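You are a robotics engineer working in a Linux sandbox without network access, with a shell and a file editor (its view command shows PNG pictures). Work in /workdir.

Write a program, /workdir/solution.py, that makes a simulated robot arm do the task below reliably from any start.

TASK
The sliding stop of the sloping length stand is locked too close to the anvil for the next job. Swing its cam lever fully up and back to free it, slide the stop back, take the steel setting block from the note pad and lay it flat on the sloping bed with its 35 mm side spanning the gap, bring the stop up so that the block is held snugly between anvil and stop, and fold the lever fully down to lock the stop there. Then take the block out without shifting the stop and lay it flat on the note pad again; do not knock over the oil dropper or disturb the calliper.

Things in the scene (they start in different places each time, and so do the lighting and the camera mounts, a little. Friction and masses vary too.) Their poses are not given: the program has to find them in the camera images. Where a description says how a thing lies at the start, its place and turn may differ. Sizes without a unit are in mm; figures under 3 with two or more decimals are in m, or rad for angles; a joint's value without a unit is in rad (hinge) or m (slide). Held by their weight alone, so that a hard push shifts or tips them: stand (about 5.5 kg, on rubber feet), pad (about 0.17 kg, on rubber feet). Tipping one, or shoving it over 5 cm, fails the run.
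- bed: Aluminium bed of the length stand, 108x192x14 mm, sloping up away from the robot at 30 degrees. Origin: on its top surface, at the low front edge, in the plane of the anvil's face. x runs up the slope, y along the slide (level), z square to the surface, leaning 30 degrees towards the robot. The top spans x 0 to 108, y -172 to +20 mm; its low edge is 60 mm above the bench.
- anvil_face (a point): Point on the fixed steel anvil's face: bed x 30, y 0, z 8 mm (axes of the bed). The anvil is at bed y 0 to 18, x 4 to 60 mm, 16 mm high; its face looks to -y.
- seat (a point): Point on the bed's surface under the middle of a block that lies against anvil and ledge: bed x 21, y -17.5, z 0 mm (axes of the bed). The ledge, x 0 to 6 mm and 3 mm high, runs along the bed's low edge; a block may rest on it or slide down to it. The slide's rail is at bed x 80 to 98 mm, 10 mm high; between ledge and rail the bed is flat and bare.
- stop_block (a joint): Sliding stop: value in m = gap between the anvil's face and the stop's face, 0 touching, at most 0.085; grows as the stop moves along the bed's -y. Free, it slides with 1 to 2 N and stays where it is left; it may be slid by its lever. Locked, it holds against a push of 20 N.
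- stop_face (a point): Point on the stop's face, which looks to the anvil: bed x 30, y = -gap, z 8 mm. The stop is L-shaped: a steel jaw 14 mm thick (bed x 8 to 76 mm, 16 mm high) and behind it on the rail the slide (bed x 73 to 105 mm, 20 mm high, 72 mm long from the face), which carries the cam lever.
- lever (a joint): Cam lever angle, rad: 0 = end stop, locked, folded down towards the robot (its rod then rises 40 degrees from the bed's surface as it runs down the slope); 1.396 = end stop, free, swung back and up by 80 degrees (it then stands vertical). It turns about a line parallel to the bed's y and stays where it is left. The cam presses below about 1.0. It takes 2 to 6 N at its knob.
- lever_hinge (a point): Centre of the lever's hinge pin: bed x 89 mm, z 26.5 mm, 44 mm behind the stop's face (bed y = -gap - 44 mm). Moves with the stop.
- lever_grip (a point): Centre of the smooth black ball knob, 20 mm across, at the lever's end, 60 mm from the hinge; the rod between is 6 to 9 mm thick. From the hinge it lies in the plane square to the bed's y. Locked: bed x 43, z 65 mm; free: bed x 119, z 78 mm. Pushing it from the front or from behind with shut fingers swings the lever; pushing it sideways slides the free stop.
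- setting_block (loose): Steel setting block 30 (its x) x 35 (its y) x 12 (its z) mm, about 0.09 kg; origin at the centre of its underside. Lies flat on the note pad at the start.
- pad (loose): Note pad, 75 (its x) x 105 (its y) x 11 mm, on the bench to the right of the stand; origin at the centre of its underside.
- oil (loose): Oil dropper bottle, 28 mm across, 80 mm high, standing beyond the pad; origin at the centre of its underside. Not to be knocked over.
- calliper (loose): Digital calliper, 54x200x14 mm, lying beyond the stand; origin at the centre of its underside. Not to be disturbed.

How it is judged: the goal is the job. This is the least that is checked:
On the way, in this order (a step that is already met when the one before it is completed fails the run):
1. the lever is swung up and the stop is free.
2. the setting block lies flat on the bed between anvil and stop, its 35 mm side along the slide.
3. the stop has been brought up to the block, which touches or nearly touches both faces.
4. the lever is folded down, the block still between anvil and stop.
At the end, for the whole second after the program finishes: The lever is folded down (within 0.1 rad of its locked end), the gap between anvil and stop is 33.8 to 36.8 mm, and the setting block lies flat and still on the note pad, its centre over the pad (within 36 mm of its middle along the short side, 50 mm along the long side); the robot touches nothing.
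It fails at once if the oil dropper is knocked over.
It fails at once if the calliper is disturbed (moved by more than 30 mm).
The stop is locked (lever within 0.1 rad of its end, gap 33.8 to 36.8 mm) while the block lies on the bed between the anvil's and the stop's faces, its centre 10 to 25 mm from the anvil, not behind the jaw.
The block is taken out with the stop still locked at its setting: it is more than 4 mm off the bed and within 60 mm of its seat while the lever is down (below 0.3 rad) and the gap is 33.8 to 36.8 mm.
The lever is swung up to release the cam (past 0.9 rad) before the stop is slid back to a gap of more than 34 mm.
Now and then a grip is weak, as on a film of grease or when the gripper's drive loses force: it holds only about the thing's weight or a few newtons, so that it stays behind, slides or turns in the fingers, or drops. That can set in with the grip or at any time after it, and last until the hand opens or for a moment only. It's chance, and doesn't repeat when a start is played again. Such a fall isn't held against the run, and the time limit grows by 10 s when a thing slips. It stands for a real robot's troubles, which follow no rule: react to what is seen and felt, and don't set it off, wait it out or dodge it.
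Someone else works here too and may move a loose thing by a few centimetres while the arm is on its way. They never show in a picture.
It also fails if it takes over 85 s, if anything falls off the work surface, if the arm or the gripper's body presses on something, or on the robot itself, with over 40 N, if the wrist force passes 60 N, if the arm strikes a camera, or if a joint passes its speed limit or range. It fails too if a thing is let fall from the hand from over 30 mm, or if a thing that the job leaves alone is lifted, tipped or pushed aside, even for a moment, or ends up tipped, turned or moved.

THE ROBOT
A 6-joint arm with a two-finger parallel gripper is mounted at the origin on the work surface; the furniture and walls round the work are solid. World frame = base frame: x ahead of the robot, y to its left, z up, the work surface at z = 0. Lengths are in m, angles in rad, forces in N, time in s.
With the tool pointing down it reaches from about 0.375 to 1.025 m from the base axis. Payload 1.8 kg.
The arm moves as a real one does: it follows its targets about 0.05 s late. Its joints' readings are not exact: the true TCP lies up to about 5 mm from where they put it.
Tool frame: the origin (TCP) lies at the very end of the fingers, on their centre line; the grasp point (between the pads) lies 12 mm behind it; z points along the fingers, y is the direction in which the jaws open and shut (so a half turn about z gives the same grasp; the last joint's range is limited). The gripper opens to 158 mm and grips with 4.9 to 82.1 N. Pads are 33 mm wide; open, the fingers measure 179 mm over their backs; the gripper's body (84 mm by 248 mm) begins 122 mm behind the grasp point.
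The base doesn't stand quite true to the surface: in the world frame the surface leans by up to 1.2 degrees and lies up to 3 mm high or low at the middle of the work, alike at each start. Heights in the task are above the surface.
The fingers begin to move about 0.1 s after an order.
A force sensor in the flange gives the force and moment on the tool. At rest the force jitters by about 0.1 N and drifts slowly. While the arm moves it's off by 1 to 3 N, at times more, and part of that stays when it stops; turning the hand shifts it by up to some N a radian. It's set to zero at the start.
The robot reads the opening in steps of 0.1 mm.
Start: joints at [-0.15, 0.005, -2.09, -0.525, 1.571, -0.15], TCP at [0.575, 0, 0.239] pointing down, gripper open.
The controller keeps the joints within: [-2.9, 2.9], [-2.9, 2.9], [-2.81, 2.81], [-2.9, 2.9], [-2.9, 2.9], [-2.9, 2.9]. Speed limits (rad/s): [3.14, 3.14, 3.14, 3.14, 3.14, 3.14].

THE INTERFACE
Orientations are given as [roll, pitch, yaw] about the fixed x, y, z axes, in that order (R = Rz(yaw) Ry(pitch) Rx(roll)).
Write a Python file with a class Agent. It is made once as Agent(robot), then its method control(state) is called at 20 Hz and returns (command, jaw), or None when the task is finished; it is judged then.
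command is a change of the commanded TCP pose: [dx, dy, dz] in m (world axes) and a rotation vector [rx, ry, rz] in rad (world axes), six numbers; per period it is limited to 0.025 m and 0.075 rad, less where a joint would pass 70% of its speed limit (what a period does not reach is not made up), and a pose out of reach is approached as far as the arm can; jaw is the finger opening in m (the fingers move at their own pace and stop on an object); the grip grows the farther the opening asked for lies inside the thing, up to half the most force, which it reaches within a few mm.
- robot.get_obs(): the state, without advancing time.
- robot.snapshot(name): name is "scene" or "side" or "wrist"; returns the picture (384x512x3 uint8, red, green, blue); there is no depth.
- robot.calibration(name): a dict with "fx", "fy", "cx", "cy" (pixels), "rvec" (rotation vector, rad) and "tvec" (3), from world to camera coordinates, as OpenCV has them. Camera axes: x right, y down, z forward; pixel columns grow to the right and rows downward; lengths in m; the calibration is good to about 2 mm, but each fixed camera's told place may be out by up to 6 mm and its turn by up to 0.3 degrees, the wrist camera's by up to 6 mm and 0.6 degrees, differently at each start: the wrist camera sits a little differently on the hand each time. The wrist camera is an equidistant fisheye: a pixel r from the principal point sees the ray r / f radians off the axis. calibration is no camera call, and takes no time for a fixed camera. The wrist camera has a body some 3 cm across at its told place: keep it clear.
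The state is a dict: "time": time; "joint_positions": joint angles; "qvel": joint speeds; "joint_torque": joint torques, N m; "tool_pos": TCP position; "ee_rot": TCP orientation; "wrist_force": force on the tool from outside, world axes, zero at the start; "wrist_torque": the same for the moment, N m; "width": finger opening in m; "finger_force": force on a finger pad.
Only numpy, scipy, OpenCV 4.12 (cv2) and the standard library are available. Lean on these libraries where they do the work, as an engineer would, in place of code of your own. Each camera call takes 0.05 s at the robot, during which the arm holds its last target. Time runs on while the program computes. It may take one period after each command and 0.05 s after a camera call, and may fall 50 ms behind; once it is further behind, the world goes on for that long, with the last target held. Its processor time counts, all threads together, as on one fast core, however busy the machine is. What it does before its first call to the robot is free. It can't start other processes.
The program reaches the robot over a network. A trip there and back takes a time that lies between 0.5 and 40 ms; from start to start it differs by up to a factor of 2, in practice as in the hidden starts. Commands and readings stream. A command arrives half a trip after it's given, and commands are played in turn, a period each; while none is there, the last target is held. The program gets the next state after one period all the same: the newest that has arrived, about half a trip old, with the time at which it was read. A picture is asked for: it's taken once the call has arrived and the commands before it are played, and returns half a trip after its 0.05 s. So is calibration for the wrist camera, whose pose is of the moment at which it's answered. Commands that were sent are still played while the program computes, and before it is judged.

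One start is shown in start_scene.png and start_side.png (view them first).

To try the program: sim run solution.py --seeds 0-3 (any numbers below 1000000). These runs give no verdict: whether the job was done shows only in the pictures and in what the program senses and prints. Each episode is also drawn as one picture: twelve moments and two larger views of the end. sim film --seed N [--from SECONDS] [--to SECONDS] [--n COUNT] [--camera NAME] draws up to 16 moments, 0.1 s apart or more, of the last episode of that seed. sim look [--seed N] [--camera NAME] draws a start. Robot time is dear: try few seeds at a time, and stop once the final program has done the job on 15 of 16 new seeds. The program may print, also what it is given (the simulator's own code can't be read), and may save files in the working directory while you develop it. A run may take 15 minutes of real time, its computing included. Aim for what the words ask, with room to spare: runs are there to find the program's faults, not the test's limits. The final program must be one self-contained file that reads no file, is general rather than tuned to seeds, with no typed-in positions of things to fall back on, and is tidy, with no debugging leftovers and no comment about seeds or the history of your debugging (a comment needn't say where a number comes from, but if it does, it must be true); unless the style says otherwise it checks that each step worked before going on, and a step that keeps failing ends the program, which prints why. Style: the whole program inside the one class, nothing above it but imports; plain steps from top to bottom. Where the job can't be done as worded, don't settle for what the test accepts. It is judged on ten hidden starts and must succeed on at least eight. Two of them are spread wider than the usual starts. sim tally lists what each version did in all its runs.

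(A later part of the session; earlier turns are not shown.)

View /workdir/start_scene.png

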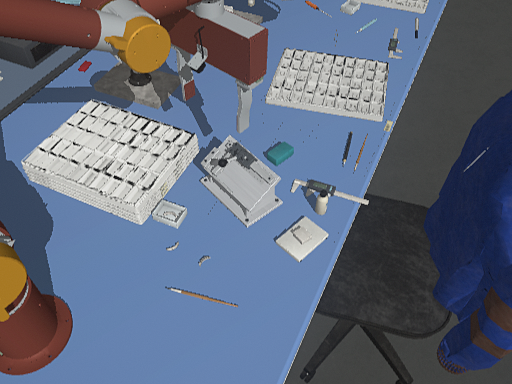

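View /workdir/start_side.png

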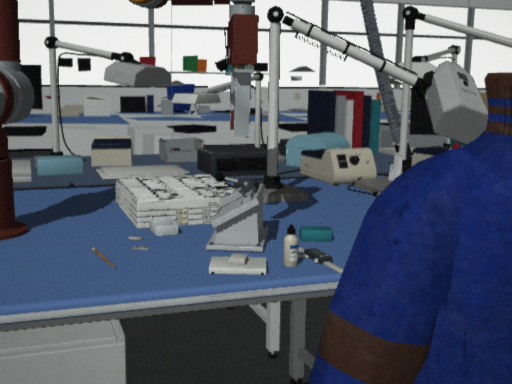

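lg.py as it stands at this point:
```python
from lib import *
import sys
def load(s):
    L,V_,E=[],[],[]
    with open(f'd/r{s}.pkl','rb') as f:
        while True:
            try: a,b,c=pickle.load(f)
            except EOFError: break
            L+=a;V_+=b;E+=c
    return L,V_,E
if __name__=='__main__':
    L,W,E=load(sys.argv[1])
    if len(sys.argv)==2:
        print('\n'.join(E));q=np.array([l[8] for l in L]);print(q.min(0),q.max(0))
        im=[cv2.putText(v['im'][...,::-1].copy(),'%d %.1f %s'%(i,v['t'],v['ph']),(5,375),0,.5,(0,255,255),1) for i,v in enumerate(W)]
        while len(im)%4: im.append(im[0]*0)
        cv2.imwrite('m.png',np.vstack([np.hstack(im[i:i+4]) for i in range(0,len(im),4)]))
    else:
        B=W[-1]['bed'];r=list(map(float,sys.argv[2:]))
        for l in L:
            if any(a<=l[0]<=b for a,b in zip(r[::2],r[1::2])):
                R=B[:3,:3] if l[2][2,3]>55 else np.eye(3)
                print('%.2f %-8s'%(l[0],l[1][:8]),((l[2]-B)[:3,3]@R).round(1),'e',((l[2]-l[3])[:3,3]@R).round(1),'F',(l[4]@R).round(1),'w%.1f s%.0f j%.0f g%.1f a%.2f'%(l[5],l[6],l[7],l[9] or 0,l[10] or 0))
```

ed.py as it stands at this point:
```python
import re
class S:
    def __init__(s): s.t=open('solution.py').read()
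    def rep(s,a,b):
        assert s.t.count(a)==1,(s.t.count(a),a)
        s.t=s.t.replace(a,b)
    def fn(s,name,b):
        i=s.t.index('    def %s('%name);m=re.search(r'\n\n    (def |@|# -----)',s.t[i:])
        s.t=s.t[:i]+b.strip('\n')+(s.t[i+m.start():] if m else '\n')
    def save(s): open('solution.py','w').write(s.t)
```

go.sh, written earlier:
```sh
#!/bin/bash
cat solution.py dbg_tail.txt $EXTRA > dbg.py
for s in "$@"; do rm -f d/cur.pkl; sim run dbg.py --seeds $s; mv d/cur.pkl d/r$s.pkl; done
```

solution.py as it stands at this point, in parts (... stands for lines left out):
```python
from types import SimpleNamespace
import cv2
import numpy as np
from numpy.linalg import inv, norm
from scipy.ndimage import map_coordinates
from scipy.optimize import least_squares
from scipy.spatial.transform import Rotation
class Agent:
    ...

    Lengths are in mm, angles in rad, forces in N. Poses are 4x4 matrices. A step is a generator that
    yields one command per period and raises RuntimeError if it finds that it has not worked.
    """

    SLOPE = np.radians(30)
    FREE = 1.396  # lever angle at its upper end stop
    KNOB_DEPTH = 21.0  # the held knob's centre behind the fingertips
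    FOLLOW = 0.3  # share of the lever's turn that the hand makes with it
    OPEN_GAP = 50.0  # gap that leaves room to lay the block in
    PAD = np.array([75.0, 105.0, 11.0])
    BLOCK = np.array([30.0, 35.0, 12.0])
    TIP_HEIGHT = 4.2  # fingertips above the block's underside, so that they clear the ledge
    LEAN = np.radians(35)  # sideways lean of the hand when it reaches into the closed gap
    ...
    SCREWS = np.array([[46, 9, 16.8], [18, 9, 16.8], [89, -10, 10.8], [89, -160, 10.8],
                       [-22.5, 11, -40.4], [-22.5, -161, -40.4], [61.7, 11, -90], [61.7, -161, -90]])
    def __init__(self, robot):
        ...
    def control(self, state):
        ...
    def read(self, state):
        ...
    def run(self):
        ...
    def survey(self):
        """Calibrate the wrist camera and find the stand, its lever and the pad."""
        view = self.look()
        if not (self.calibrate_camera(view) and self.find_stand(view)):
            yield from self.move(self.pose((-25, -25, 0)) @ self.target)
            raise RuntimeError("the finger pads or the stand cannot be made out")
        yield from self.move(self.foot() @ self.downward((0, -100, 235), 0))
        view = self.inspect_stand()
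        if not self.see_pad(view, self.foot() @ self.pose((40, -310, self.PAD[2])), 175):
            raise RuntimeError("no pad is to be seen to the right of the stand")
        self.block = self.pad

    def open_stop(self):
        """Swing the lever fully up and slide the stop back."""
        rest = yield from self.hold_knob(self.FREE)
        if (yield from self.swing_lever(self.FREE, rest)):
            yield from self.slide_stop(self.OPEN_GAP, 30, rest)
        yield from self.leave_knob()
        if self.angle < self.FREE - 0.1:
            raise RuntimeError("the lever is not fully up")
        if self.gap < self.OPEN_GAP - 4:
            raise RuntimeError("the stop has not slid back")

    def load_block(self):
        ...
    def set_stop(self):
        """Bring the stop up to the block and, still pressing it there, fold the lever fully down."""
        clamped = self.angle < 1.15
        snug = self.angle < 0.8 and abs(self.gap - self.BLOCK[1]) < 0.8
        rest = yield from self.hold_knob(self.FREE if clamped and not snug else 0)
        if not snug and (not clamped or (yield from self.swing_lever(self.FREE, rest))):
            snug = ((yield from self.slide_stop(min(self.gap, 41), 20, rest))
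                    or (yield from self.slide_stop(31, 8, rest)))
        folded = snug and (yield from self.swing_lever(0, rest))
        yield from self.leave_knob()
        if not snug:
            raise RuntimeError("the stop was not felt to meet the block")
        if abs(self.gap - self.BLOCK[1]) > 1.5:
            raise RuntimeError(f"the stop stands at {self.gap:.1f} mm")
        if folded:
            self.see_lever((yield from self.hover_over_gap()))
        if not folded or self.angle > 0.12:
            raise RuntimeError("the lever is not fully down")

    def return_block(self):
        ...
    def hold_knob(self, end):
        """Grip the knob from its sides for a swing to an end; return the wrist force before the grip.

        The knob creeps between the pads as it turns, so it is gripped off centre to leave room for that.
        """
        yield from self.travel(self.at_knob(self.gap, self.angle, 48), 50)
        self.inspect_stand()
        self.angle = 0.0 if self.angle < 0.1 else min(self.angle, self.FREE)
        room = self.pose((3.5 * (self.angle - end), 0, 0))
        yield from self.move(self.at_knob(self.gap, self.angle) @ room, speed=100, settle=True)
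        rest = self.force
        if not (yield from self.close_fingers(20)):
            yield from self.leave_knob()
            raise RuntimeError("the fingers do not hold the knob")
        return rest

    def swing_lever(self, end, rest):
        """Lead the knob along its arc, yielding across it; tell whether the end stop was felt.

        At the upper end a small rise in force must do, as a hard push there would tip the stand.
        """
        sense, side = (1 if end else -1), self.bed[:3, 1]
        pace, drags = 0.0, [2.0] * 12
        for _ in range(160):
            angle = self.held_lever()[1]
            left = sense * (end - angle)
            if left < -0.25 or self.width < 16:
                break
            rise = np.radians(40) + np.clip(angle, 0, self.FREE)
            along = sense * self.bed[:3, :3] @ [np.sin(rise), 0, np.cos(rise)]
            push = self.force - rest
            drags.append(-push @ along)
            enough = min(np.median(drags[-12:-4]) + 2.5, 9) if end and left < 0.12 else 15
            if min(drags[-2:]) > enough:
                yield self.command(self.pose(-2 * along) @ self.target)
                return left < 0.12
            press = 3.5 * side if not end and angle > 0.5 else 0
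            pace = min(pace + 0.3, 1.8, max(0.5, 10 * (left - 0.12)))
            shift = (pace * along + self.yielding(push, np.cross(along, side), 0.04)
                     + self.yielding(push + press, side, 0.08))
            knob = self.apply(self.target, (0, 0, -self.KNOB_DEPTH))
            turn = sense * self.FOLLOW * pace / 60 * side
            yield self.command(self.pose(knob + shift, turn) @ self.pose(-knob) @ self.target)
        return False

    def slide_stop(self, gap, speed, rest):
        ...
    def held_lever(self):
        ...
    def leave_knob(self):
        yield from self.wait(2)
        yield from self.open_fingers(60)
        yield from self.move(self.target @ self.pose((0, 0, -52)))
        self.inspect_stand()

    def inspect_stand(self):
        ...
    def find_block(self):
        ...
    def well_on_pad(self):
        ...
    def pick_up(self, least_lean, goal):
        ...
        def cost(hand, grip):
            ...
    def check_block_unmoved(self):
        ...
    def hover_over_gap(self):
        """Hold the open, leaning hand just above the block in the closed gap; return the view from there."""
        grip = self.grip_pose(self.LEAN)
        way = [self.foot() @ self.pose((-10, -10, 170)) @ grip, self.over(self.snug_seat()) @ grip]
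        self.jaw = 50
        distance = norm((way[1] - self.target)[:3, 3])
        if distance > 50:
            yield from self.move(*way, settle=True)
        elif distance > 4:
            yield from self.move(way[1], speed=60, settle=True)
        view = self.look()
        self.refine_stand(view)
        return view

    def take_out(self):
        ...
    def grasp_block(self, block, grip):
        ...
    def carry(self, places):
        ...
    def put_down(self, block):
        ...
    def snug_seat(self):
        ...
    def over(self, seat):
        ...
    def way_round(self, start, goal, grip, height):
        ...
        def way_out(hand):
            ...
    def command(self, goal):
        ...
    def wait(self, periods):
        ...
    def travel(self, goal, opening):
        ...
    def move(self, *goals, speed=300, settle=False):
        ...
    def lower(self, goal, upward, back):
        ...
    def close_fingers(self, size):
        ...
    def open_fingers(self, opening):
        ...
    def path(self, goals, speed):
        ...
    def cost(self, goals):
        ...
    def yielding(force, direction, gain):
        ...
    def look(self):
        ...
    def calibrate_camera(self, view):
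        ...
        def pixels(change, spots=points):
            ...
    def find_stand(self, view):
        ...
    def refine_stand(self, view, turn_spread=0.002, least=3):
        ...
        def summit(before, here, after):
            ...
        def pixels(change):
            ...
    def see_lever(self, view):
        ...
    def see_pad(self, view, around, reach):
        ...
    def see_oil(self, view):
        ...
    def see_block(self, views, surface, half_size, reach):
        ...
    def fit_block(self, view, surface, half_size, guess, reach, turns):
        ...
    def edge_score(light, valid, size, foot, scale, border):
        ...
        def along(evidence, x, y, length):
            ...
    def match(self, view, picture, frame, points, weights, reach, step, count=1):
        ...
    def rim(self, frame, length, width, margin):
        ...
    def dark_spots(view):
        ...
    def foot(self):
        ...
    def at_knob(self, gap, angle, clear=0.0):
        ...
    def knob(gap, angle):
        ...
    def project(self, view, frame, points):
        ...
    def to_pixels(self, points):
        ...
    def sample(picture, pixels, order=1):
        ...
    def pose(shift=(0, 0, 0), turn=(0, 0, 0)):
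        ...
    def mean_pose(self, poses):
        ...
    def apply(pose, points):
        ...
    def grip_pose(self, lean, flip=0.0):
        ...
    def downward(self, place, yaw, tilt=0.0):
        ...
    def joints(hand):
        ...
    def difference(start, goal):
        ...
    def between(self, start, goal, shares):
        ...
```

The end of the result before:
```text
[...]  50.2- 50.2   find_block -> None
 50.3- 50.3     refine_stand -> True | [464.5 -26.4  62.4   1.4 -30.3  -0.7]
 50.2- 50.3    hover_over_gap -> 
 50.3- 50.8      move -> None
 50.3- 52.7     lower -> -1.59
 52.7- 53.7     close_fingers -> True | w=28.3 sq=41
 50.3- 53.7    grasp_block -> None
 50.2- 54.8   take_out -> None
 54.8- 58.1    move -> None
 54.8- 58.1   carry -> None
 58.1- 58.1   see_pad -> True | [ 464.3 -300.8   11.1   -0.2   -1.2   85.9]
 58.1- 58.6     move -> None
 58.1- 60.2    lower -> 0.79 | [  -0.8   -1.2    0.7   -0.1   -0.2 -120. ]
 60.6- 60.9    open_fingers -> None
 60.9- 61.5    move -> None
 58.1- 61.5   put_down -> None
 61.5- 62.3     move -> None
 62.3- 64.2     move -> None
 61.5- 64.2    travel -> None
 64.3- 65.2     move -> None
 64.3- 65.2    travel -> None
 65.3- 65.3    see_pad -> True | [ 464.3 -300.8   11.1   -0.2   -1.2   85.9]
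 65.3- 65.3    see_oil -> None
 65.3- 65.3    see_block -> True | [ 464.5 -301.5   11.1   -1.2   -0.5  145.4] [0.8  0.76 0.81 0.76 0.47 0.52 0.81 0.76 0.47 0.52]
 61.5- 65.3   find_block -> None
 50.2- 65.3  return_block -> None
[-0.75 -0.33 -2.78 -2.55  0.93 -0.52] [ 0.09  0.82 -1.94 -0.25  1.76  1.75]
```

```bash
cd /workdir; python3 lg.py 25 5.1 9.8 37.2 39.9 44.1 45.9| awk 'NR%2'; python3 lg.py 25 17.6 21.3 | awk 'NR%4==0'
```

View /workdir/m.png

```text
5.10 swing_le [ 38.  -57.6  53.3] e [-0.2  0.3 -0.7] F [-0.8  1.5  1.9] w18.2 s41 j10 g12.8 a0.10
5.20 swing_le [ 38.2 -57.5  53.5] e [-0.9  0.4 -1.6] F [-2.   1.5 -1.9] w18.2 s41 j10 g12.8 a0.10
5.30 swing_le [ 38.7 -57.5  54.4] e [-2.2  0.4 -2.5] F [-0.  -0.1 -8.1] w18.2 s41 j10 g12.8 a0.10
5.40 swing_le [ 40.3 -57.5  56.3] e [-3.   0.4 -3.1] F [-1.9  1.1 -3.5] w18.2 s41 j10 g12.8 a0.10
5.50 swing_le [ 42.2 -57.4  58.7] e [-3.7  0.5 -3. ] F [-2.3  0.3 -4.8] w18.2 s41 j10 g12.8 a0.10
5.60 swing_le [ 44.  -57.4  60.7] e [-4.5  0.5 -2.9] F [ -1.6  -1.  -10.4] w18.2 s41 j10 g12.8 a0.10
5.70 swing_le [ 46.5 -57.4  63. ] e [-4.6  0.5 -2.8] F [-2.7  0.4 -3.1] w18.2 s41 j10 g12.8 a0.10
5.80 swing_le [ 48.5 -57.3  64.8] e [-5.5  0.6 -2.8] F [-3.6  1.1 -2.7] w18.2 s41 j10 g12.8 a0.10
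5.90 swing_le [ 50.6 -57.3  66.5] e [-6.3  0.6 -2.9] F [-4.3  0.  -8.4] w18.2 s41 j10 g12.8 a0.10
6.00 swing_le [ 53.7 -57.3  68.5] e [-6.1  0.6 -2.7] F [-5.4  1.3 -2.7] w18.2 s41 j10 g12.8 a0.10
6.10 swing_le [ 55.5 -57.2  69.8] e [-7.2  0.7 -2.9] F [-5.8  0.7 -2.8] w18.2 s41 j10 g12.8 a0.10
6.20 swing_le [ 57.7 -57.1  71. ] e [-8.2  0.8 -2.9] F [-5.7  0.5 -5.3] w18.2 s41 j10 g12.8 a0.10
6.30 swing_le [ 61.6 -57.2  72.7] e [-7.3  0.7 -2.5] F [-5.2  1.2  1.5] w18.2 s41 j10 g12.8 a0.10
6.40 swing_le [ 65.4 -57.   74.3] e [-6.7  0.9 -1.6] F [-4.3 -0.4 -7.9] w18.2 s41 j10 g12.8 a0.10
6.50 swing_le [ 70.6 -56.9  76.2] e [-4.9  1.   0.3] F [-2.9 -0.5 -9.6] w18.2 s41 j10 g12.8 a0.10
6.60 swing_le [ 72.8 -57.   76.6] e [-6.   0.9  0.3] F [-6.9  0.8 -0.6] w18.2 s41 j10 g12.8 a0.10
6.70 swing_le [ 76.6 -57.   77.2] e [-5.5  0.9  0.4] F [-5.7  1.6  1.2] w18.2 s41 j10 g12.8 a0.10
6.80 swing_le [ 80.2 -57.   77.6] e [-5.1  1.   0.7] F [-4.8  1.6 -0.9] w18.2 s41 j10 g12.8 a0.10
6.90 swing_le [ 83.4 -56.9  77.8] e [-5.1  1.   0.9] F [-5.3  1.5 -0.4] w18.2 s41 j10 g12.8 a0.10
7.00 swing_le [ 86.9 -56.9  77.7] e [-5.   1.1  1.1] F [-4.7  1.7  0.1] w18.2 s41 j10 g12.8 a0.10
7.10 swing_le [ 90.3 -56.9  77.6] e [-4.7  1.1  1.3] F [-5.   1.6  0.7] w18.2 s41 j10 g12.8 a0.10
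7.20 swing_le [ 93.9 -56.9  77.1] e [-4.1  1.1  1.4] F [-3.4  1.6  1.5] w18.2 s41 j10 g12.8 a0.10
7.30 swing_le [ 97.8 -57.5  76.4] e [-2.2  0.5  1.2] F [-3.3  2.1  1.8] w18.2 s41 j10 g12.8 a0.10
7.40 swing_le [100.7 -58.1  75.6] e [-0.3 -0.1  0.7] F [-3.4  1.2  3.5] w18.2 s41 j10 g12.8 a0.10
7.50 swing_le [102.  -58.3  75.1] e [ 0.1 -0.4  0.4] F [-3.1  2.   6.5] w18.2 s41 j10 g12.8 a0.10
7.60 swing_le [102.6 -58.4  74.9] e [-0.2 -0.4  0.2] F [-2.6  1.7  7. ] w18.2 s41 j10 g12.8 a0.10
7.70 swing_le [103.3 -58.4  74.7] e [-0.5 -0.4  0.1] F [-2.1  1.1  6.8] w18.2 s41 j10 g12.8 a0.10
7.80 swing_le [104.  -58.3  74.5] e [-0.7 -0.3 -0.1] F [-1.8  1.7  6.3] w18.2 s41 j10 g12.8 a0.10
7.90 swing_le [104.6 -58.3  74.2] e [-1.1 -0.3 -0.2] F [-2.2  1.1  7.1] w18.2 s41 j10 g12.8 a0.10
8.00 swing_le [105.3 -58.3  74. ] e [-1.3 -0.3 -0.3] F [-1.9  1.1  6.2] w18.2 s41 j10 g12.8 a0.10
8.10 swing_le [106.  -58.2  73.8] e [-1.5 -0.3 -0.3] F [-2.   0.9  5.8] w18.2 s41 j10 g12.8 a0.10
8.20 swing_le [106.7 -58.2  73.5] e [-1.7 -0.2 -0.3] F [-2.7  0.5  5.1] w18.2 s41 j10 g12.8 a0.10
8.30 swing_le [107.4 -58.2  73.2] e [-1.7 -0.2 -0.3] F [-2.3  0.6  3.6] w18.2 s41 j10 g12.8 a0.10
8.40 swing_le [108.3 -58.1  72.8] e [-1.7 -0.1 -0.2] F [-3.4  0.2  3.2] w18.2 s41 j10 g12.8 a0.10
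8.50 swing_le [109.1 -58.1  72.5] e [-1.6 -0.1 -0.2] F [-3.7  0.2  3.1] w18.2 s41 j10 g12.8 a0.10
8.60 swing_le [110.  -58.1  72.1] e [-1.5 -0.1 -0.1] F [-4.2 -0.1  2.7] w18.2 s41 j10 g12.8 a0.10
8.70 swing_le [110.9 -58.1  71.7] e [-1.5 -0.1 -0.1] F [-3.9 -1.1  2.9] w18.2 s41 j10 g12.8 a0.10
8.80 swing_le [111.7 -58.   71.2] e [-1.4 -0.  -0.1] F [-3.7 -0.6  2.3] w18.2 s41 j10 g12.8 a0.10
8.90 swing_le [112.6 -58.   70.8] e [-1.4 -0.  -0.1] F [-3.4 -1.   1.9] w18.2 s41 j10 g12.8 a0.10
9.00 swing_le [113.4 -58.   70.4] e [-1.4  0.  -0.1] F [-3.4 -0.7  1.6] w18.2 s41 j10 g12.8 a0.10
9.10 swing_le [114.1 -58.   70. ] e [-1.4  0.  -0.1] F [-3.3 -1.   2. ] w18.2 s41 j10 g12.8 a0.10
9.20 swing_le [114.9 -58.   69.5] e [-1.4  0.  -0.1] F [-3.7 -0.7  1.4] w18.2 s41 j10 g12.8 a0.10
9.30 swing_le [115.6 -58.   69.1] e [-1.4  0.1 -0.1] F [-4.1 -0.8  1.2] w18.2 s41 j10 g12.8 a0.10
9.40 swing_le [116.2 -58.   68.7] e [-1.6  0.1 -0.1] F [-4.6 -0.7  3.6] w18.2 s41 j10 g12.8 a0.10
9.50 swing_le [116.4 -58.   68.5] e [-0.1  0.  -1.1] F [-6.2  0.2  6.7] w18.2 s41 j10 g12.8 a0.10
9.60 slide_st [116.4 -58.   68.5] e [ 0.2  3.  -1.3] F [-6.2 -0.5  4.3] w18.2 s41 j10 g12.8 a0.10
9.70 slide_st [116.5 -58.   68.5] e [ 0.5  6.  -1.6] F [-5.7  0.4  5.4] w18.2 s41 j10 g12.8 a0.10
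9.80 slide_st [116.5 -58.8  68.5] e [ 0.7  8.3 -1.9] F [-4.6  2.   4.8] w18.2 s41 j10 g12.8 a0.10
37.27 swing_le [109.7 -79.   61.5] e [ 0.3 -2.8 -0. ] F [-0.6 -7.7 -2.2] w18.0 s41 j10 g53.2 a1.38
37.37 swing_le [109.1 -78.9  61.8] e [ 1.5 -2.2 -0.5] F [ 1.  -8.7 -2.3] w18.0 s41 j10 g53.2 a1.38
37.47 swing_le [107.8 -78.7  62.6] e [ 2.8 -1.3 -1. ] F [  0.4 -10.8  -3.7] w18.0 s41 j10 g53.2 a1.38
37.57 swing_le [105.4 -78.8  63.7] e [ 3.5 -0.5 -1.1] F [  1.1 -10.6  -5.6] w18.0 s41 j10 g53.2 a1.38
37.67 swing_le [102.4 -78.8  64.9] e [ 3.6  0.3 -0.8] F [  2.  -10.1  -5.6] w18.0 s41 j10 g53.2 a1.38
37.77 swing_le [ 99.6 -78.9  65.9] e [ 4.   1.  -0.7] F [  1.6 -10.2  -5.8] w17.9 s41 j10 g53.2 a1.38
37.87 swing_le [ 96.9 -79.   66.7] e [ 4.4  1.4 -0.5] F [ 2.1 -8.4 -4.2] w17.9 s41 j10 g53.2 a1.38
37.97 swing_le [ 94.1 -79.1  67.3] e [ 4.9  1.9 -0.3] F [ 2.4 -8.3 -5.3] w17.9 s41 j10 g53.2 a1.38
38.07 swing_le [ 91.3 -79.2  67.8] e [ 5.4  2.2 -0. ] F [ 2.5 -7.5 -5.5] w17.9 s41 j10 g53.2 a1.38
38.17 swing_le [ 88.4 -79.3  68.1] e [5.8 2.3 0.2] F [ 2.5 -6.5 -3.8] w17.8 s41 j10 g53.2 a1.38
38.27 swing_le [ 85.9 -79.3  68.3] e [6.5 2.5 0.5] F [ 2.6 -7.5 -3.8] w17.8 s41 j10 g53.2 a1.38
38.37 swing_le [ 83.3 -79.5  68.3] e [7.2 2.6 0.8] F [ 4.3 -6.5 -2.8] w17.8 s41 j10 g53.2 a1.38
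38.47 swing_le [ 80.8 -79.5  68.3] e [7.9 2.7 1.1] F [ 4.9 -6.4 -2.1] w17.7 s41 j10 g53.2 a1.38
38.57 swing_le [ 78.2 -79.6  68.1] e [8.6 2.8 1.3] F [ 4.8 -5.6 -0.8] w17.7 s41 j10 g53.2 a1.38
38.67 swing_le [ 75.5 -79.7  67.8] e [9.1 2.7 1.6] F [ 4.1 -5.2  0.4] w17.6 s41 j10 g53.2 a1.38
38.77 swing_le [ 72.8 -79.7  67.3] e [9.7 2.7 1.9] F [ 4.9 -5.6 -0.1] w17.6 s41 j10 g53.2 a1.38
38.87 swing_le [ 70.3 -79.7  66.8] e [10.2  2.7  2.5] F [ 6.5 -4.9 -3. ] w17.4 s41 j10 g53.2 a1.38
38.97 swing_le [ 67.7 -79.6  66.5] e [10.6  3.   4. ] F [  7.8  -7.1 -11.4] w17.4 s42 j10 g53.2 a1.38
39.07 swing_le [ 66.9 -79.9  65.7] e [12.7  2.9  5. ] F [ 6.8 -5.4 -1. ] w17.4 s41 j10 g53.2 a1.38
39.17 swing_le [ 65.9 -80.2  64.9] e [14.9  2.5  5. ] F [ 5.4 -1.5 10.2] w17.4 s41 j10 g53.2 a1.38
39.27 swing_le [ 61.5 -80.1  63.5] e [13.5  2.7  5.1] F [ 5.4 -3.1  2. ] w17.3 s41 j10 g53.2 a1.38
39.37 swing_le [ 60.5 -80.3  62.6] e [15.3  2.7  5.8] F [ 6.7 -1.5  6. ] w17.3 s41 j10 g53.2 a1.38
39.47 swing_le [ 56.4 -80.4  60.7] e [14.2  2.6  5.6] F [ 4.4 -1.7  4.1] w17.2 s41 j10 g53.2 a1.38
39.57 swing_le [ 53.3 -80.5  58.9] e [13.8  2.6  5.7] F [ 4.4 -1.2 10.7] w17.1 s41 j10 g53.2 a1.38
39.67 leave_kn [ 48.9 -80.4  56.2] e [10.7  2.6  3.9] F [ 2.3 -3.1  2.6] w16.0 s41 j10 g53.2 a1.38
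39.77 open_fin [ 45.1 -80.4  54.2] e [6.8 2.6 1.8] F [ 3.8 -3.2  1.6] w16.4 s41 j60 g53.2 a1.38
39.87 open_fin [ 44.5 -80.5  53.9] e [6.3 2.5 1.5] F [ 4.3 -1.8  3. ] w16.4 s41 j60 g53.2 a1.38
44.18 swing_le [ 55.3 -80.4  60.7] e [1.1 0.3 0.6] F [ 0.5 -0.2 -0.9] w18.2 s41 j10 g35.2 a0.32
44.28 swing_le [ 56.  -80.3  61.2] e [3.6 0.5 3. ] F [ 1.6 -2.4 -6.7] w18.2 s41 j10 g35.2 a0.32
44.38 swing_le [ 55.7 -80.5  60.4] e [6.2 0.3 3.9] F [-1.3  1.  11.5] w18.2 s41 j10 g35.2 a0.32
44.48 swing_le [ 53.6 -80.4  58.8] e [6.8 0.4 3.8] F [ 1.2 -2.1  1.6] w18.2 s41 j10 g35.2 a0.32
44.58 swing_le [ 51.8 -80.4  57.3] e [6.6 0.5 3.9] F [ 2.8 -1.2  2.5] w18.2 s41 j10 g35.2 a0.32
44.68 swing_le [ 50.7 -80.7  56. ] e [6.9 0.3 3.4] F [ 1.5  1.3 12.8] w18.2 s41 j10 g35.2 a0.32
44.78 swing_le [ 49.  -80.4  54.6] e [5.8 0.7 2.9] F [ 4.6 -3.3 -4.4] w18.2 s41 j10 g35.2 a0.32
44.88 swing_le [ 47.8 -80.6  53.4] e [5.1 0.6 2.6] F [ 3.  -1.5  1.3] w18.2 s41 j10 g35.2 a0.32
44.98 swing_le [ 46.8 -80.6  52.3] e [4.7 0.5 2.2] F [ 2.7 -0.4  7. ] w18.2 s41 j10 g35.2 a0.32
45.08 swing_le [ 46.2 -80.7  51.5] e [4.8 0.4 2. ] F [ 2.8  0.8 10.2] w18.2 s41 j10 g35.2 a0.32
45.18 swing_le [ 45.8 -80.7  51. ] e [5.  0.4 2.1] F [ 4.1 -0.   6.5] w18.2 s41 j10 g35.2 a0.32
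45.28 swing_le [ 44.1 -80.6  49.4] e [3.5 0.6 1.7] F [ 5.4 -1.8 -4. ] w18.2 s41 j10 g35.2 a0.32
45.38 swing_le [ 43.2 -80.7  48.4] e [3.1 0.5 1.5] F [ 4.2 -0.8  2.4] w18.2 s41 j10 g35.2 a0.32
45.48 swing_le [ 43.1 -80.9  47.8] e [3.7 0.3 1.6] F [ 2.4  2.4 13.6] w18.2 s41 j10 g35.2 a0.32
45.58 swing_le [ 43.1 -81.   47.5] e [ 4.6 -0.   1.8] F [ 2.4  2.7 18.3] w18.2 s41 j10 g35.2 a0.32
45.68 swing_le [ 43.1 -81.   47.4] e [ 3.9 -0.1  0.3] F [ 3.   3.4 19.6] w18.2 s41 j10 g35.2 a0.32
45.78 leave_kn [ 43.3 -80.9  47.6] e [ 4.  -0.1  0.5] F [ 4.3  1.6 10.2] w18.2 s41 j10 g35.2 a0.32
45.88 open_fin [ 43.3 -80.8  47.7] e [ 4.1 -0.   0.6] F [ 4.1  1.7 10.3] w18.2 s41 j60 g35.2 a0.32
18.13 lower    [   2.4 -282.3  -23.9] e [0.4 0.4 1.7] F [-0.2  1.2  0.6] w56.0 s0 j56 g53.2 a1.38
18.33 lower    [   3.6 -283.1  -25.2] e [ 1.5 -0.5  4.6] F [-0.7  0.7  2. ] w56.0 s0 j56 g53.2 a1.38
18.53 lower    [   2.6 -282.4  -31.8] e [0.5 0.1 2.4] F [-0.2  0.3  1.2] w56.0 s0 j56 g53.2 a1.38
18.73 lower    [   2.3 -282.2  -36.3] e [0.2 0.3 0.8] F [-0.   1.1  0.5] w56.0 s0 j56 g53.2 a1.38
18.93 lower    [   2.3 -282.2  -38.6] e [0.2 0.2 0.3] F [-0.2  0.8  1. ] w56.0 s0 j56 g53.2 a1.38
19.13 lower    [   2.3 -282.2  -40.2] e [0.2 0.2 0.4] F [-0.4  0.9  1.4] w56.0 s0 j56 g53.2 a1.38
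19.33 lower    [   2.2 -282.2  -41.8] e [0.1 0.2 0.3] F [-0.3  0.2  1.7] w56.0 s0 j56 g53.2 a1.38
19.53 lower    [   2.3 -282.2  -43.4] e [0.1 0.1 0.3] F [-0.5  0.9  0.8] w56.0 s0 j56 g53.2 a1.38
19.73 lower    [   2.2 -282.1  -45. ] e [0.1 0.1 0.3] F [-0.1  1.3  0.8] w56.0 s0 j56 g53.2 a1.38
19.93 lower    [   2.2 -282.1  -46.6] e [0.1 0.1 0.3] F [-0.4  1.8  1. ] w56.0 s0 j56 g53.2 a1.38
20.13 lower    [   2.4 -282.4  -46.9] e [ 0.3 -0.1 -4.6] F [-0.8  2.1  3. ] w56.0 s1 j56 g53.2 a1.38
20.33 close_fi [   2.4 -282.5  -43.8] e [ 0.3 -0.2 -1.6] F [-0.5  0.7 -0.1] w56.0 s0 j36 g53.2 a1.38
20.53 close_fi [   2.2 -282.4  -43.2] e [ 0.1 -0.  -1. ] F [0.1 1.4 0.6] w36.7 s0 j34 g53.2 a1.38
20.73 close_fi [   2.3 -282.2  -42.8] e [ 0.2  0.1 -0.5] F [0.1 1.  0.8] w33.6 s0 j30 g53.2 a1.38
20.93 close_fi [   2.2 -282.2  -42.7] e [ 0.1  0.1 -0.4] F [-0.2  0.6  0.7] w29.8 s13 j20 g53.2 a1.38
21.13 close_fi [   2.2 -282.2  -42.7] e [ 0.1  0.1 -0.4] F [-0.1  0.9  1.1] w29.2 s41 j20 g53.2 a1.38
```

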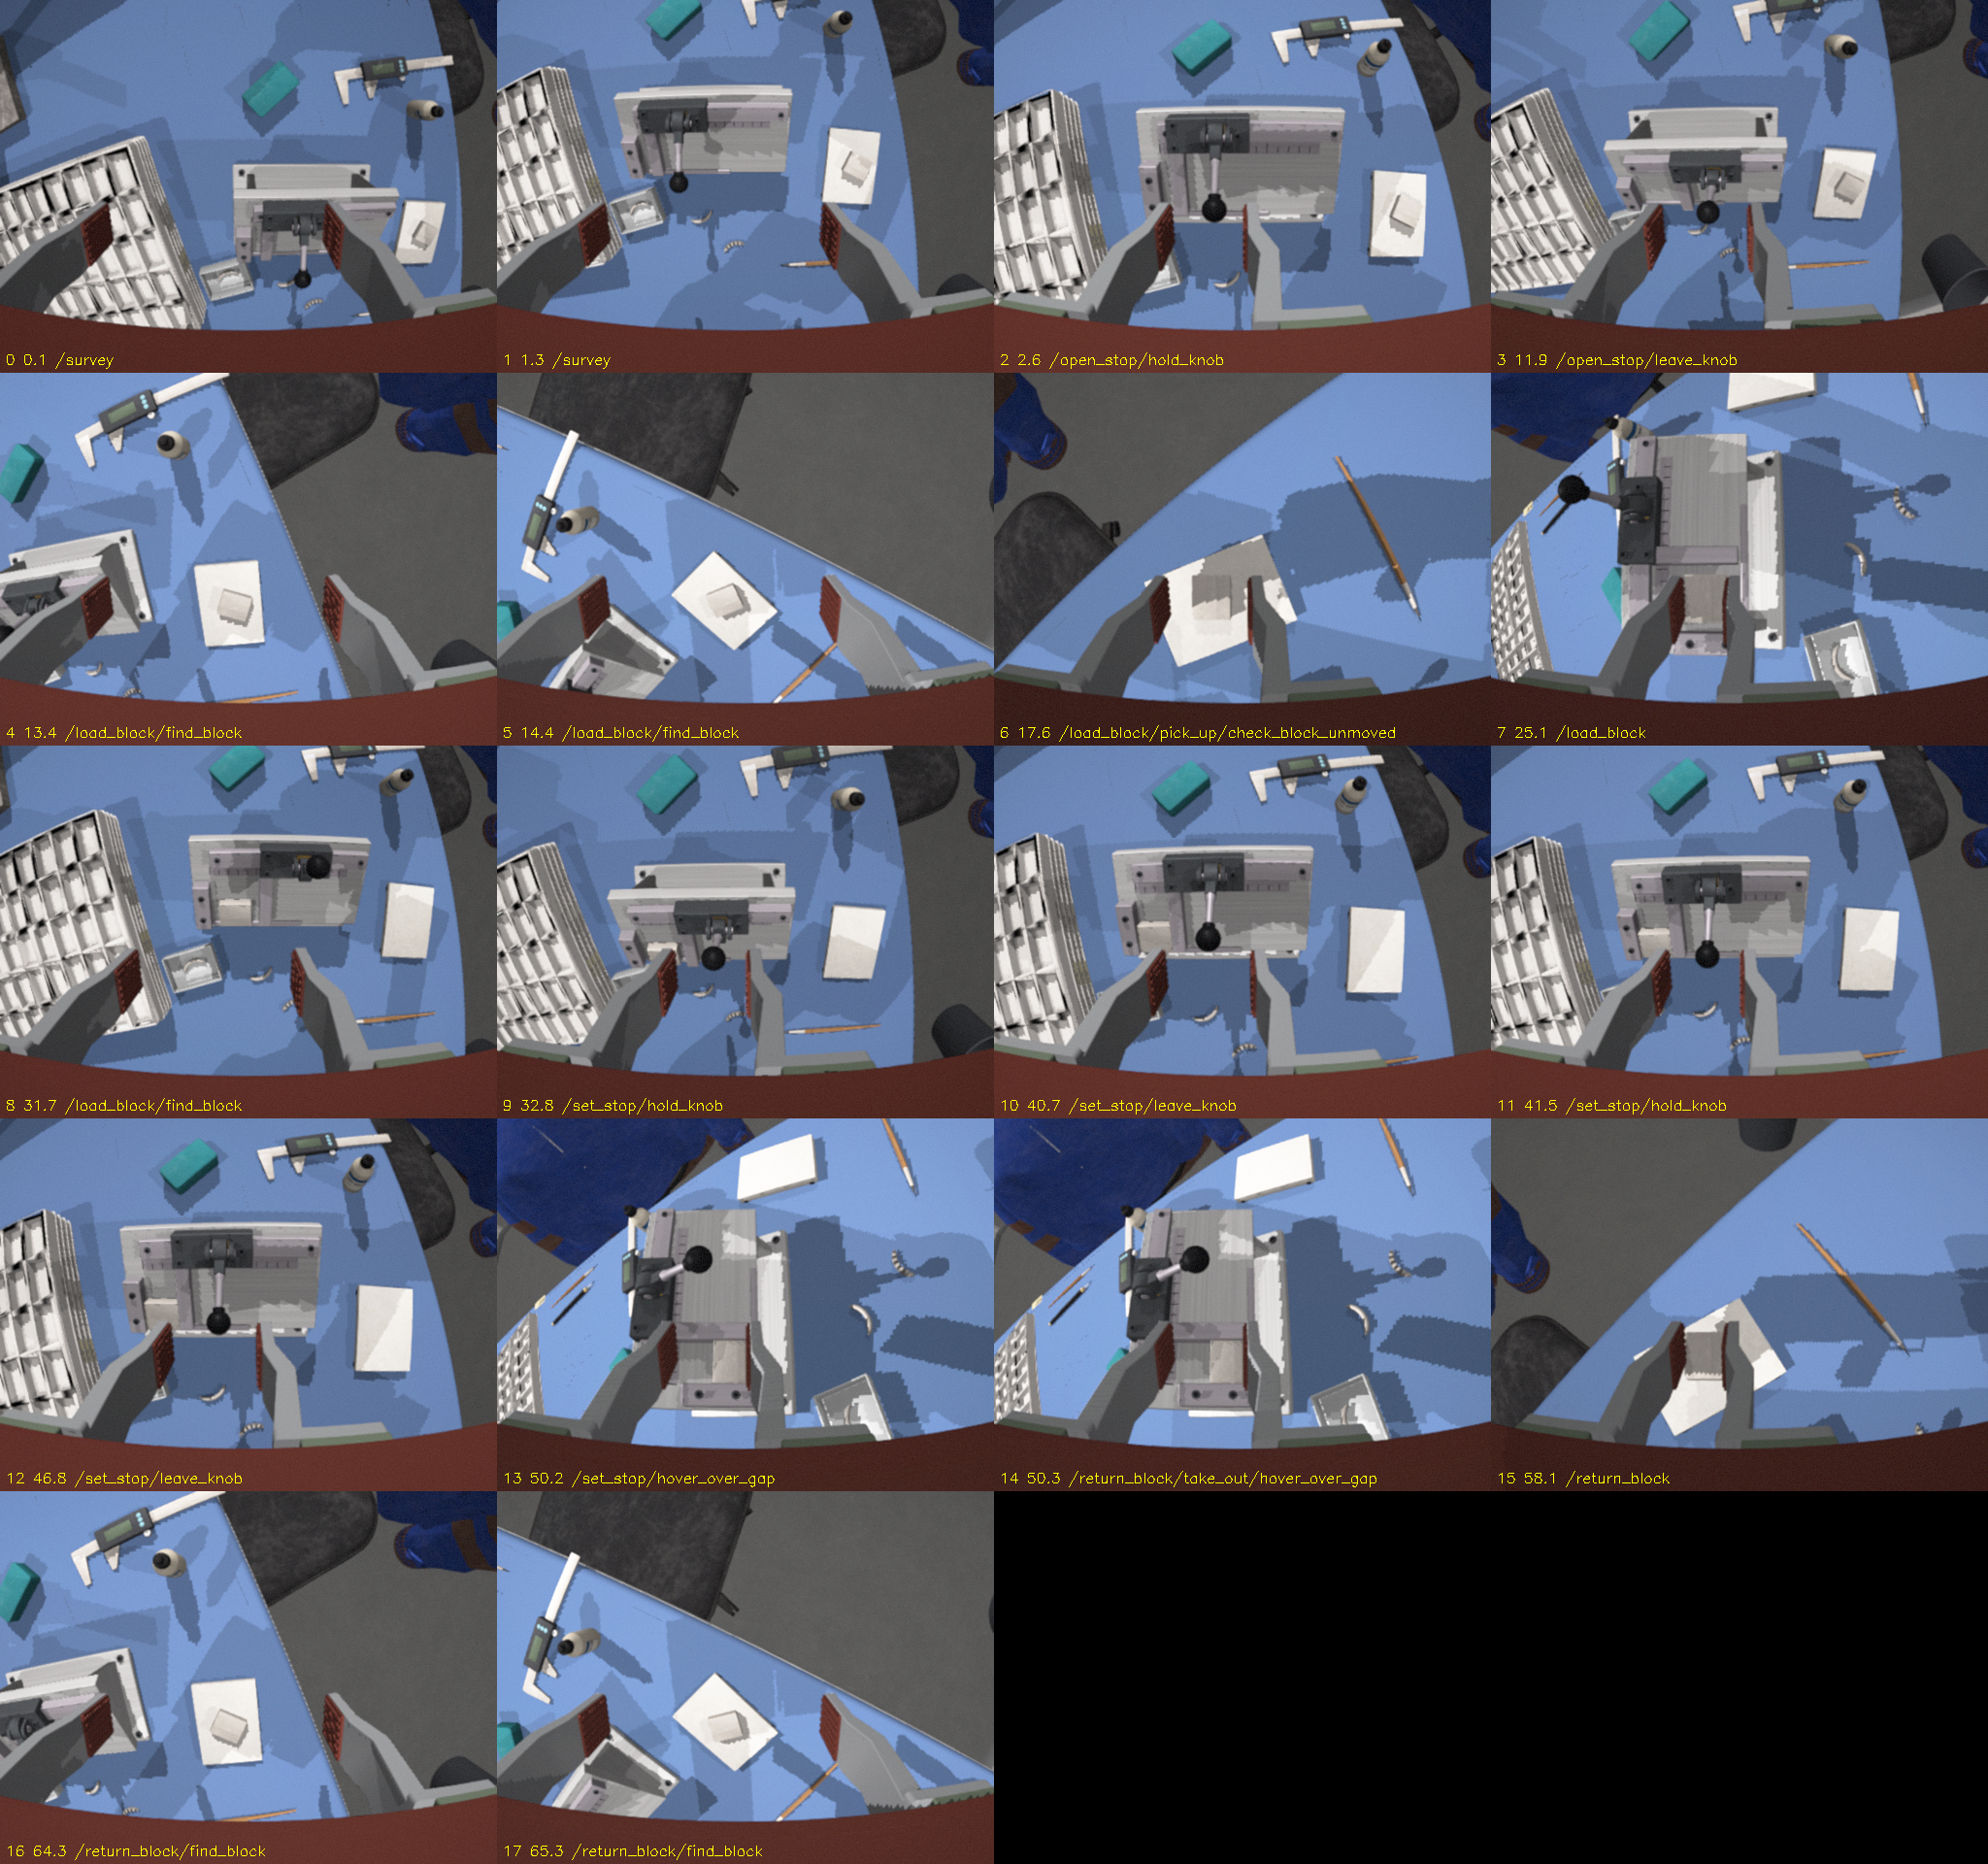

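```bash
cd /workdir; python3 - <<'E'
from ed import S
s=S()
s.rep('KNOB_DEPTH = 21.0','KNOB_DEPTH = 13.0')
s.rep('''        self.inspect_stand()
        self.angle = 0.0 if self.angle < 0.1 else min(self.angle, self.FREE)
        room = self.pose((3.5 * (self.angle - end), 0, 0))
''','''        self.inspect_stand()
        # Small angles can hardly be told apart from above; a lever that is to be raised lies at its end.
        self.angle = 0.0 if end and self.angle < 0.2 else np.clip(self.angle, 0, self.FREE)
        room = self.pose((end - self.angle) * np.array([-2.5, 0, 1.5]))
''')
s.rep('self.at_knob(self.gap, self.angle, 48)','self.at_knob(self.gap, self.angle, 45)')
s.rep('self.pose((0, 0, -52))','self.pose((0, 0, -45))')
s.rep('np.cross(along, side), 0.04)','np.cross(along, side), 0.03)')
s.rep('or self.width < 16:','or self.width < 14:')
s.rep('max(0.5, 10 * (left - 0.12)))','max(0.55, 10 * (left - 0.08)))')
s.rep('''        way = [self.foot() @ self.pose((-10, -10, 170)) @ grip''','''        way = [self.foot() @ self.pose((10, -10, 165)) @ grip''')
s.save()
E
cat > sm.sh <<'E'
for s in "$@"; do echo "== $s"; python3 lg.py $s | grep -E "EXC|False|lower|see_block|check_block|close_f|see_lever|^\[" | grep -v -E "slide_stop" | sed -E 's/ +/ /g; s/-> None \|//'; cp m.png v$s.png; done
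E
./go.sh 20 6 21; bash sm.sh 20 6 21
```

```text
seed 20: ran (24.55 s, 1.17 s of it while the program computed)
  peaks (forces smoothed over 0.04 s; joint_speed as a share of its limit): {'wrist_N': 3.02, 'joint_speed': 0.39}; upsets: ['stand was moved 26 mm at 0.6 s']
  printed:
    open_stop: the fingers do not hold the knob.
    open_stop: the fingers do not hold the knob.
    open_stop: the fingers do not hold the knob.
    open_stop: the fingers do not hold the knob.
    open_stop: the fingers do not hold the knob.
    Giving up: open_stop keeps failing for the reasons above.
seed 20 drawn, picture: /workdir/pics/film_9_20.png
1 run
seed 6: ran (61.43 s, 2.88 s of it while the program computed)
  peaks (forces smoothed over 0.04 s; joint_speed as a share of its limit): {'wrist_N': 19.83, 'joint_speed': 0.57}
  printed:
    Done: the stop is locked at the block's length and the block is back on the pad.
seed 6 drawn, picture: /workdir/pics/film_10_6.png
1 run
seed 21: ran (60.09 s, 2.71 s of it while the program computed)
  peaks (forces smoothed over 0.04 s; joint_speed as a share of its limit): {'wrist_N': 19.37, 'joint_speed': 0.57}
  printed:
    Done: the stop is locked at the block's length and the block is back on the pad.
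seed 21 drawn, picture: /workdir/pics/film_11_21.png
1 run
== 20
 1.5- 1.5 refine_stand -> False | [428.4 -74.1 64.8 1.5 -30. 4.2]
 1.5- 1.5 see_lever  gap 35.2 ang 1.40
 2.5- 2.5 refine_stand -> False | [428.4 -74.1 64.8 1.5 -30. 4.2]
 2.5- 2.5 see_lever  gap 70.8 ang 0.96
 4.1- 5.0 close_fingers -> False | w=10.1 sq=0
 6.1- 6.1 refine_stand -> False | [428.4 -74.1 64.8 1.5 -30. 4.2]
 6.1- 6.1 see_lever  gap 15.0 ang 0.16
 1.5- 6.1 hold_knob -> EXC the fingers do not hold the knob
 1.5- 6.1 open_stop -> EXC the fingers do not hold the knob
 6.9- 6.9 refine_stand -> False | [428.4 -74.1 64.8 1.5 -30. 4.2]
 6.9- 6.9 see_lever  gap 11.5 ang 1.24
 8.6- 9.6 close_fingers -> False | w=10.1 sq=0
 10.6- 10.6 refine_stand -> False | [428.4 -74.1 64.8 1.5 -30. 4.2]
 10.6- 10.6 see_lever  gap 10.0 ang 1.52
 6.1- 10.6 hold_knob -> EXC the fingers do not hold the knob
 6.1- 10.6 open_stop -> EXC the fingers do not hold the knob
 11.3- 11.3 refine_stand -> False | [428.4 -74.1 64.8 1.5 -30. 4.2]
 11.3- 11.3 see_lever  gap 45.0 ang 1.14
 12.6- 13.6 close_fingers -> False | w=10.1 sq=0
 14.6- 14.6 refine_stand -> False | [428.4 -74.1 64.8 1.5 -30. 4.2]
 14.6- 14.6 see_lever  gap 17.2 ang 1.48
 10.6- 14.6 hold_knob -> EXC the fingers do not hold the knob
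 10.6- 14.6 open_stop -> EXC the fingers do not hold the knob
 15.3- 15.3 refine_stand -> False | [428.4 -74.1 64.8 1.5 -30. 4.2]
 15.3- 15.3 see_lever  gap 52.8 ang 1.06
 16.7- 17.7 close_fingers -> False | w=10.1 sq=0
 18.7- 18.7 refine_stand -> False | [428.4 -74.1 64.8 1.5 -30. 4.2]
 18.7- 18.7 see_lever  gap 0.2 ang 0.46
 14.6- 18.7 hold_knob -> EXC the fingers do not hold the knob
 14.6- 18.7 open_stop -> EXC the fingers do not hold the knob
 19.5- 19.5 refine_stand -> False | [428.4 -74.1 64.8 1.5 -30. 4.2]
 19.5- 19.5 see_lever  gap 21.0 ang 1.38
 21.2- 22.2 close_fingers -> False | w=10.1 sq=0
 23.2- 23.2 refine_stand -> False | [428.4 -74.1 64.8 1.5 -30. 4.2]
 23.2- 23.2 see_lever  gap 62.0 ang 0.98
 18.7- 23.2 hold_knob -> EXC the fingers do not hold the knob
 18.7- 23.2 open_stop -> EXC the fingers do not hold the knob
[-0.59 -0.26 -2.57 -0.88 1.5 -0.67] [-0.15 0.04 -2.02 -0.28 1.71 -0.15]
== 6
 1.2- 1.2 see_lever  gap 19.8 ang -0.10
 2.4- 2.4 see_lever  gap 21.5 ang 0.02
 4.0- 5.0 close_fingers -> True | w=18.2 sq=41
 10.4- 10.4 see_lever  gap 53.8 ang 1.34
 13.1- 13.1 see_block -> True | [ 449.4 -355.6 10.9 0.9 -0.7 58.6] [0.82 0.89 0.85 0.87 0.65 0.67 0.85 0.89 0.64 0.68]
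 15.7- 15.8 check_block_unmoved  [ 449.4 -355.6 10.9 0.9 -0.7 58.6] [0.6]
 15.8- 17.9 lower -> -4.53
 17.9- 18.8 close_fingers -> True | w=29.6 sq=41
 22.9- 25.2 lower -> -1.00 | [ 24.2 -27.1 -1. -0. -0.1 0. ]
 29.4- 29.4 see_lever  gap 54.0 ang 1.36
 29.4- 29.4 see_block -> True | [546.6 -51.2 74.7 1.3 -29.5 -12.6] [0.47 0.39 0.33]
 30.5- 30.5 see_lever  gap 53.5 ang 1.34
 32.1- 33.1 close_fingers -> True | w=18.2 sq=41
 39.5- 39.5 see_lever  gap 35.5 ang 0.02
 42.6- 42.6 see_lever  gap 35.2 ang 0.02
 43.9- 46.3 lower -> -2.15
 46.3- 47.2 close_fingers -> True | w=28.7 sq=41
 51.6- 53.8 lower -> -0.81 | [-0. 0.1 -0.8 -0. -0. 30. ]
 59.3- 59.3 see_block -> True | [ 455.7 -347.4 11. -0. 1.2 -71.4] [0.99 0.74 0.99 0.73 0.76 0.56 0.99 0.73 0.75 0.56]
[-0.83 -0.14 -2.66 -2.21 0.84 -0.59] [ 0.13 0.64 -1.85 -0.14 1.67 2.42]
== 21
 1.0- 1.0 see_lever  gap 24.0 ang -0.10
 2.2- 2.2 see_lever  gap 25.8 ang 0.04
 3.8- 4.8 close_fingers -> True | w=18.2 sq=41
 10.0- 10.0 see_lever  gap 53.0 ang 1.36
 12.8- 12.8 see_block -> True | [ 563.4 -308.1 11.2 0.9 0.1 -7.9] [0.5 0.67 0.5 0.73 0.39 0.52 0.49 0.74 0.38 0.52]
 15.6- 15.7 check_block_unmoved  [ 563.4 -308.1 11.2 0.9 0.1 -7.9] [0.65]
 15.7- 17.8 lower -> -4.57
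 17.8- 18.8 close_fingers -> True | w=29.6 sq=41
 22.9- 25.1 lower -> -0.60 | [ 24.3 -26.3 -0.6 0. -0.1 -0. ]
 29.2- 29.2 see_lever  gap 52.8 ang 1.36
 29.2- 29.2 see_block -> True | [578.6 6.2 76.3 0.9 -29.8 -17. ] [0.52 0.48 0.37]
 30.3- 30.3 see_lever  gap 53.0 ang 1.36
 31.9- 32.9 close_fingers -> True | w=18.2 sq=41
 39.7- 39.7 see_lever  gap 35.2 ang 0.04
 42.7- 42.7 see_lever  gap 35.0 ang 0.02
 42.8- 45.4 lower -> -2.95
 45.4- 46.3 close_fingers -> True | w=28.8 sq=41
 50.7- 53.1 lower -> -1.61 | [ 0.6 0.2 -1.6 -0.1 -0.1 58.9]
 58.0- 58.0 see_block -> True | [ 554.2 -309.6 11.2 0.9 0.2 -18.4] [0.44 0.67 0.45 0.64 0.37 0.48 0.45 0.67 0.37 0.5 ]
[-0.67 -0.07 -2.63 -2.12 0.81 -0.45] [ 0.24 0.65 -1.83 -0.31 1.6 2.25]
```

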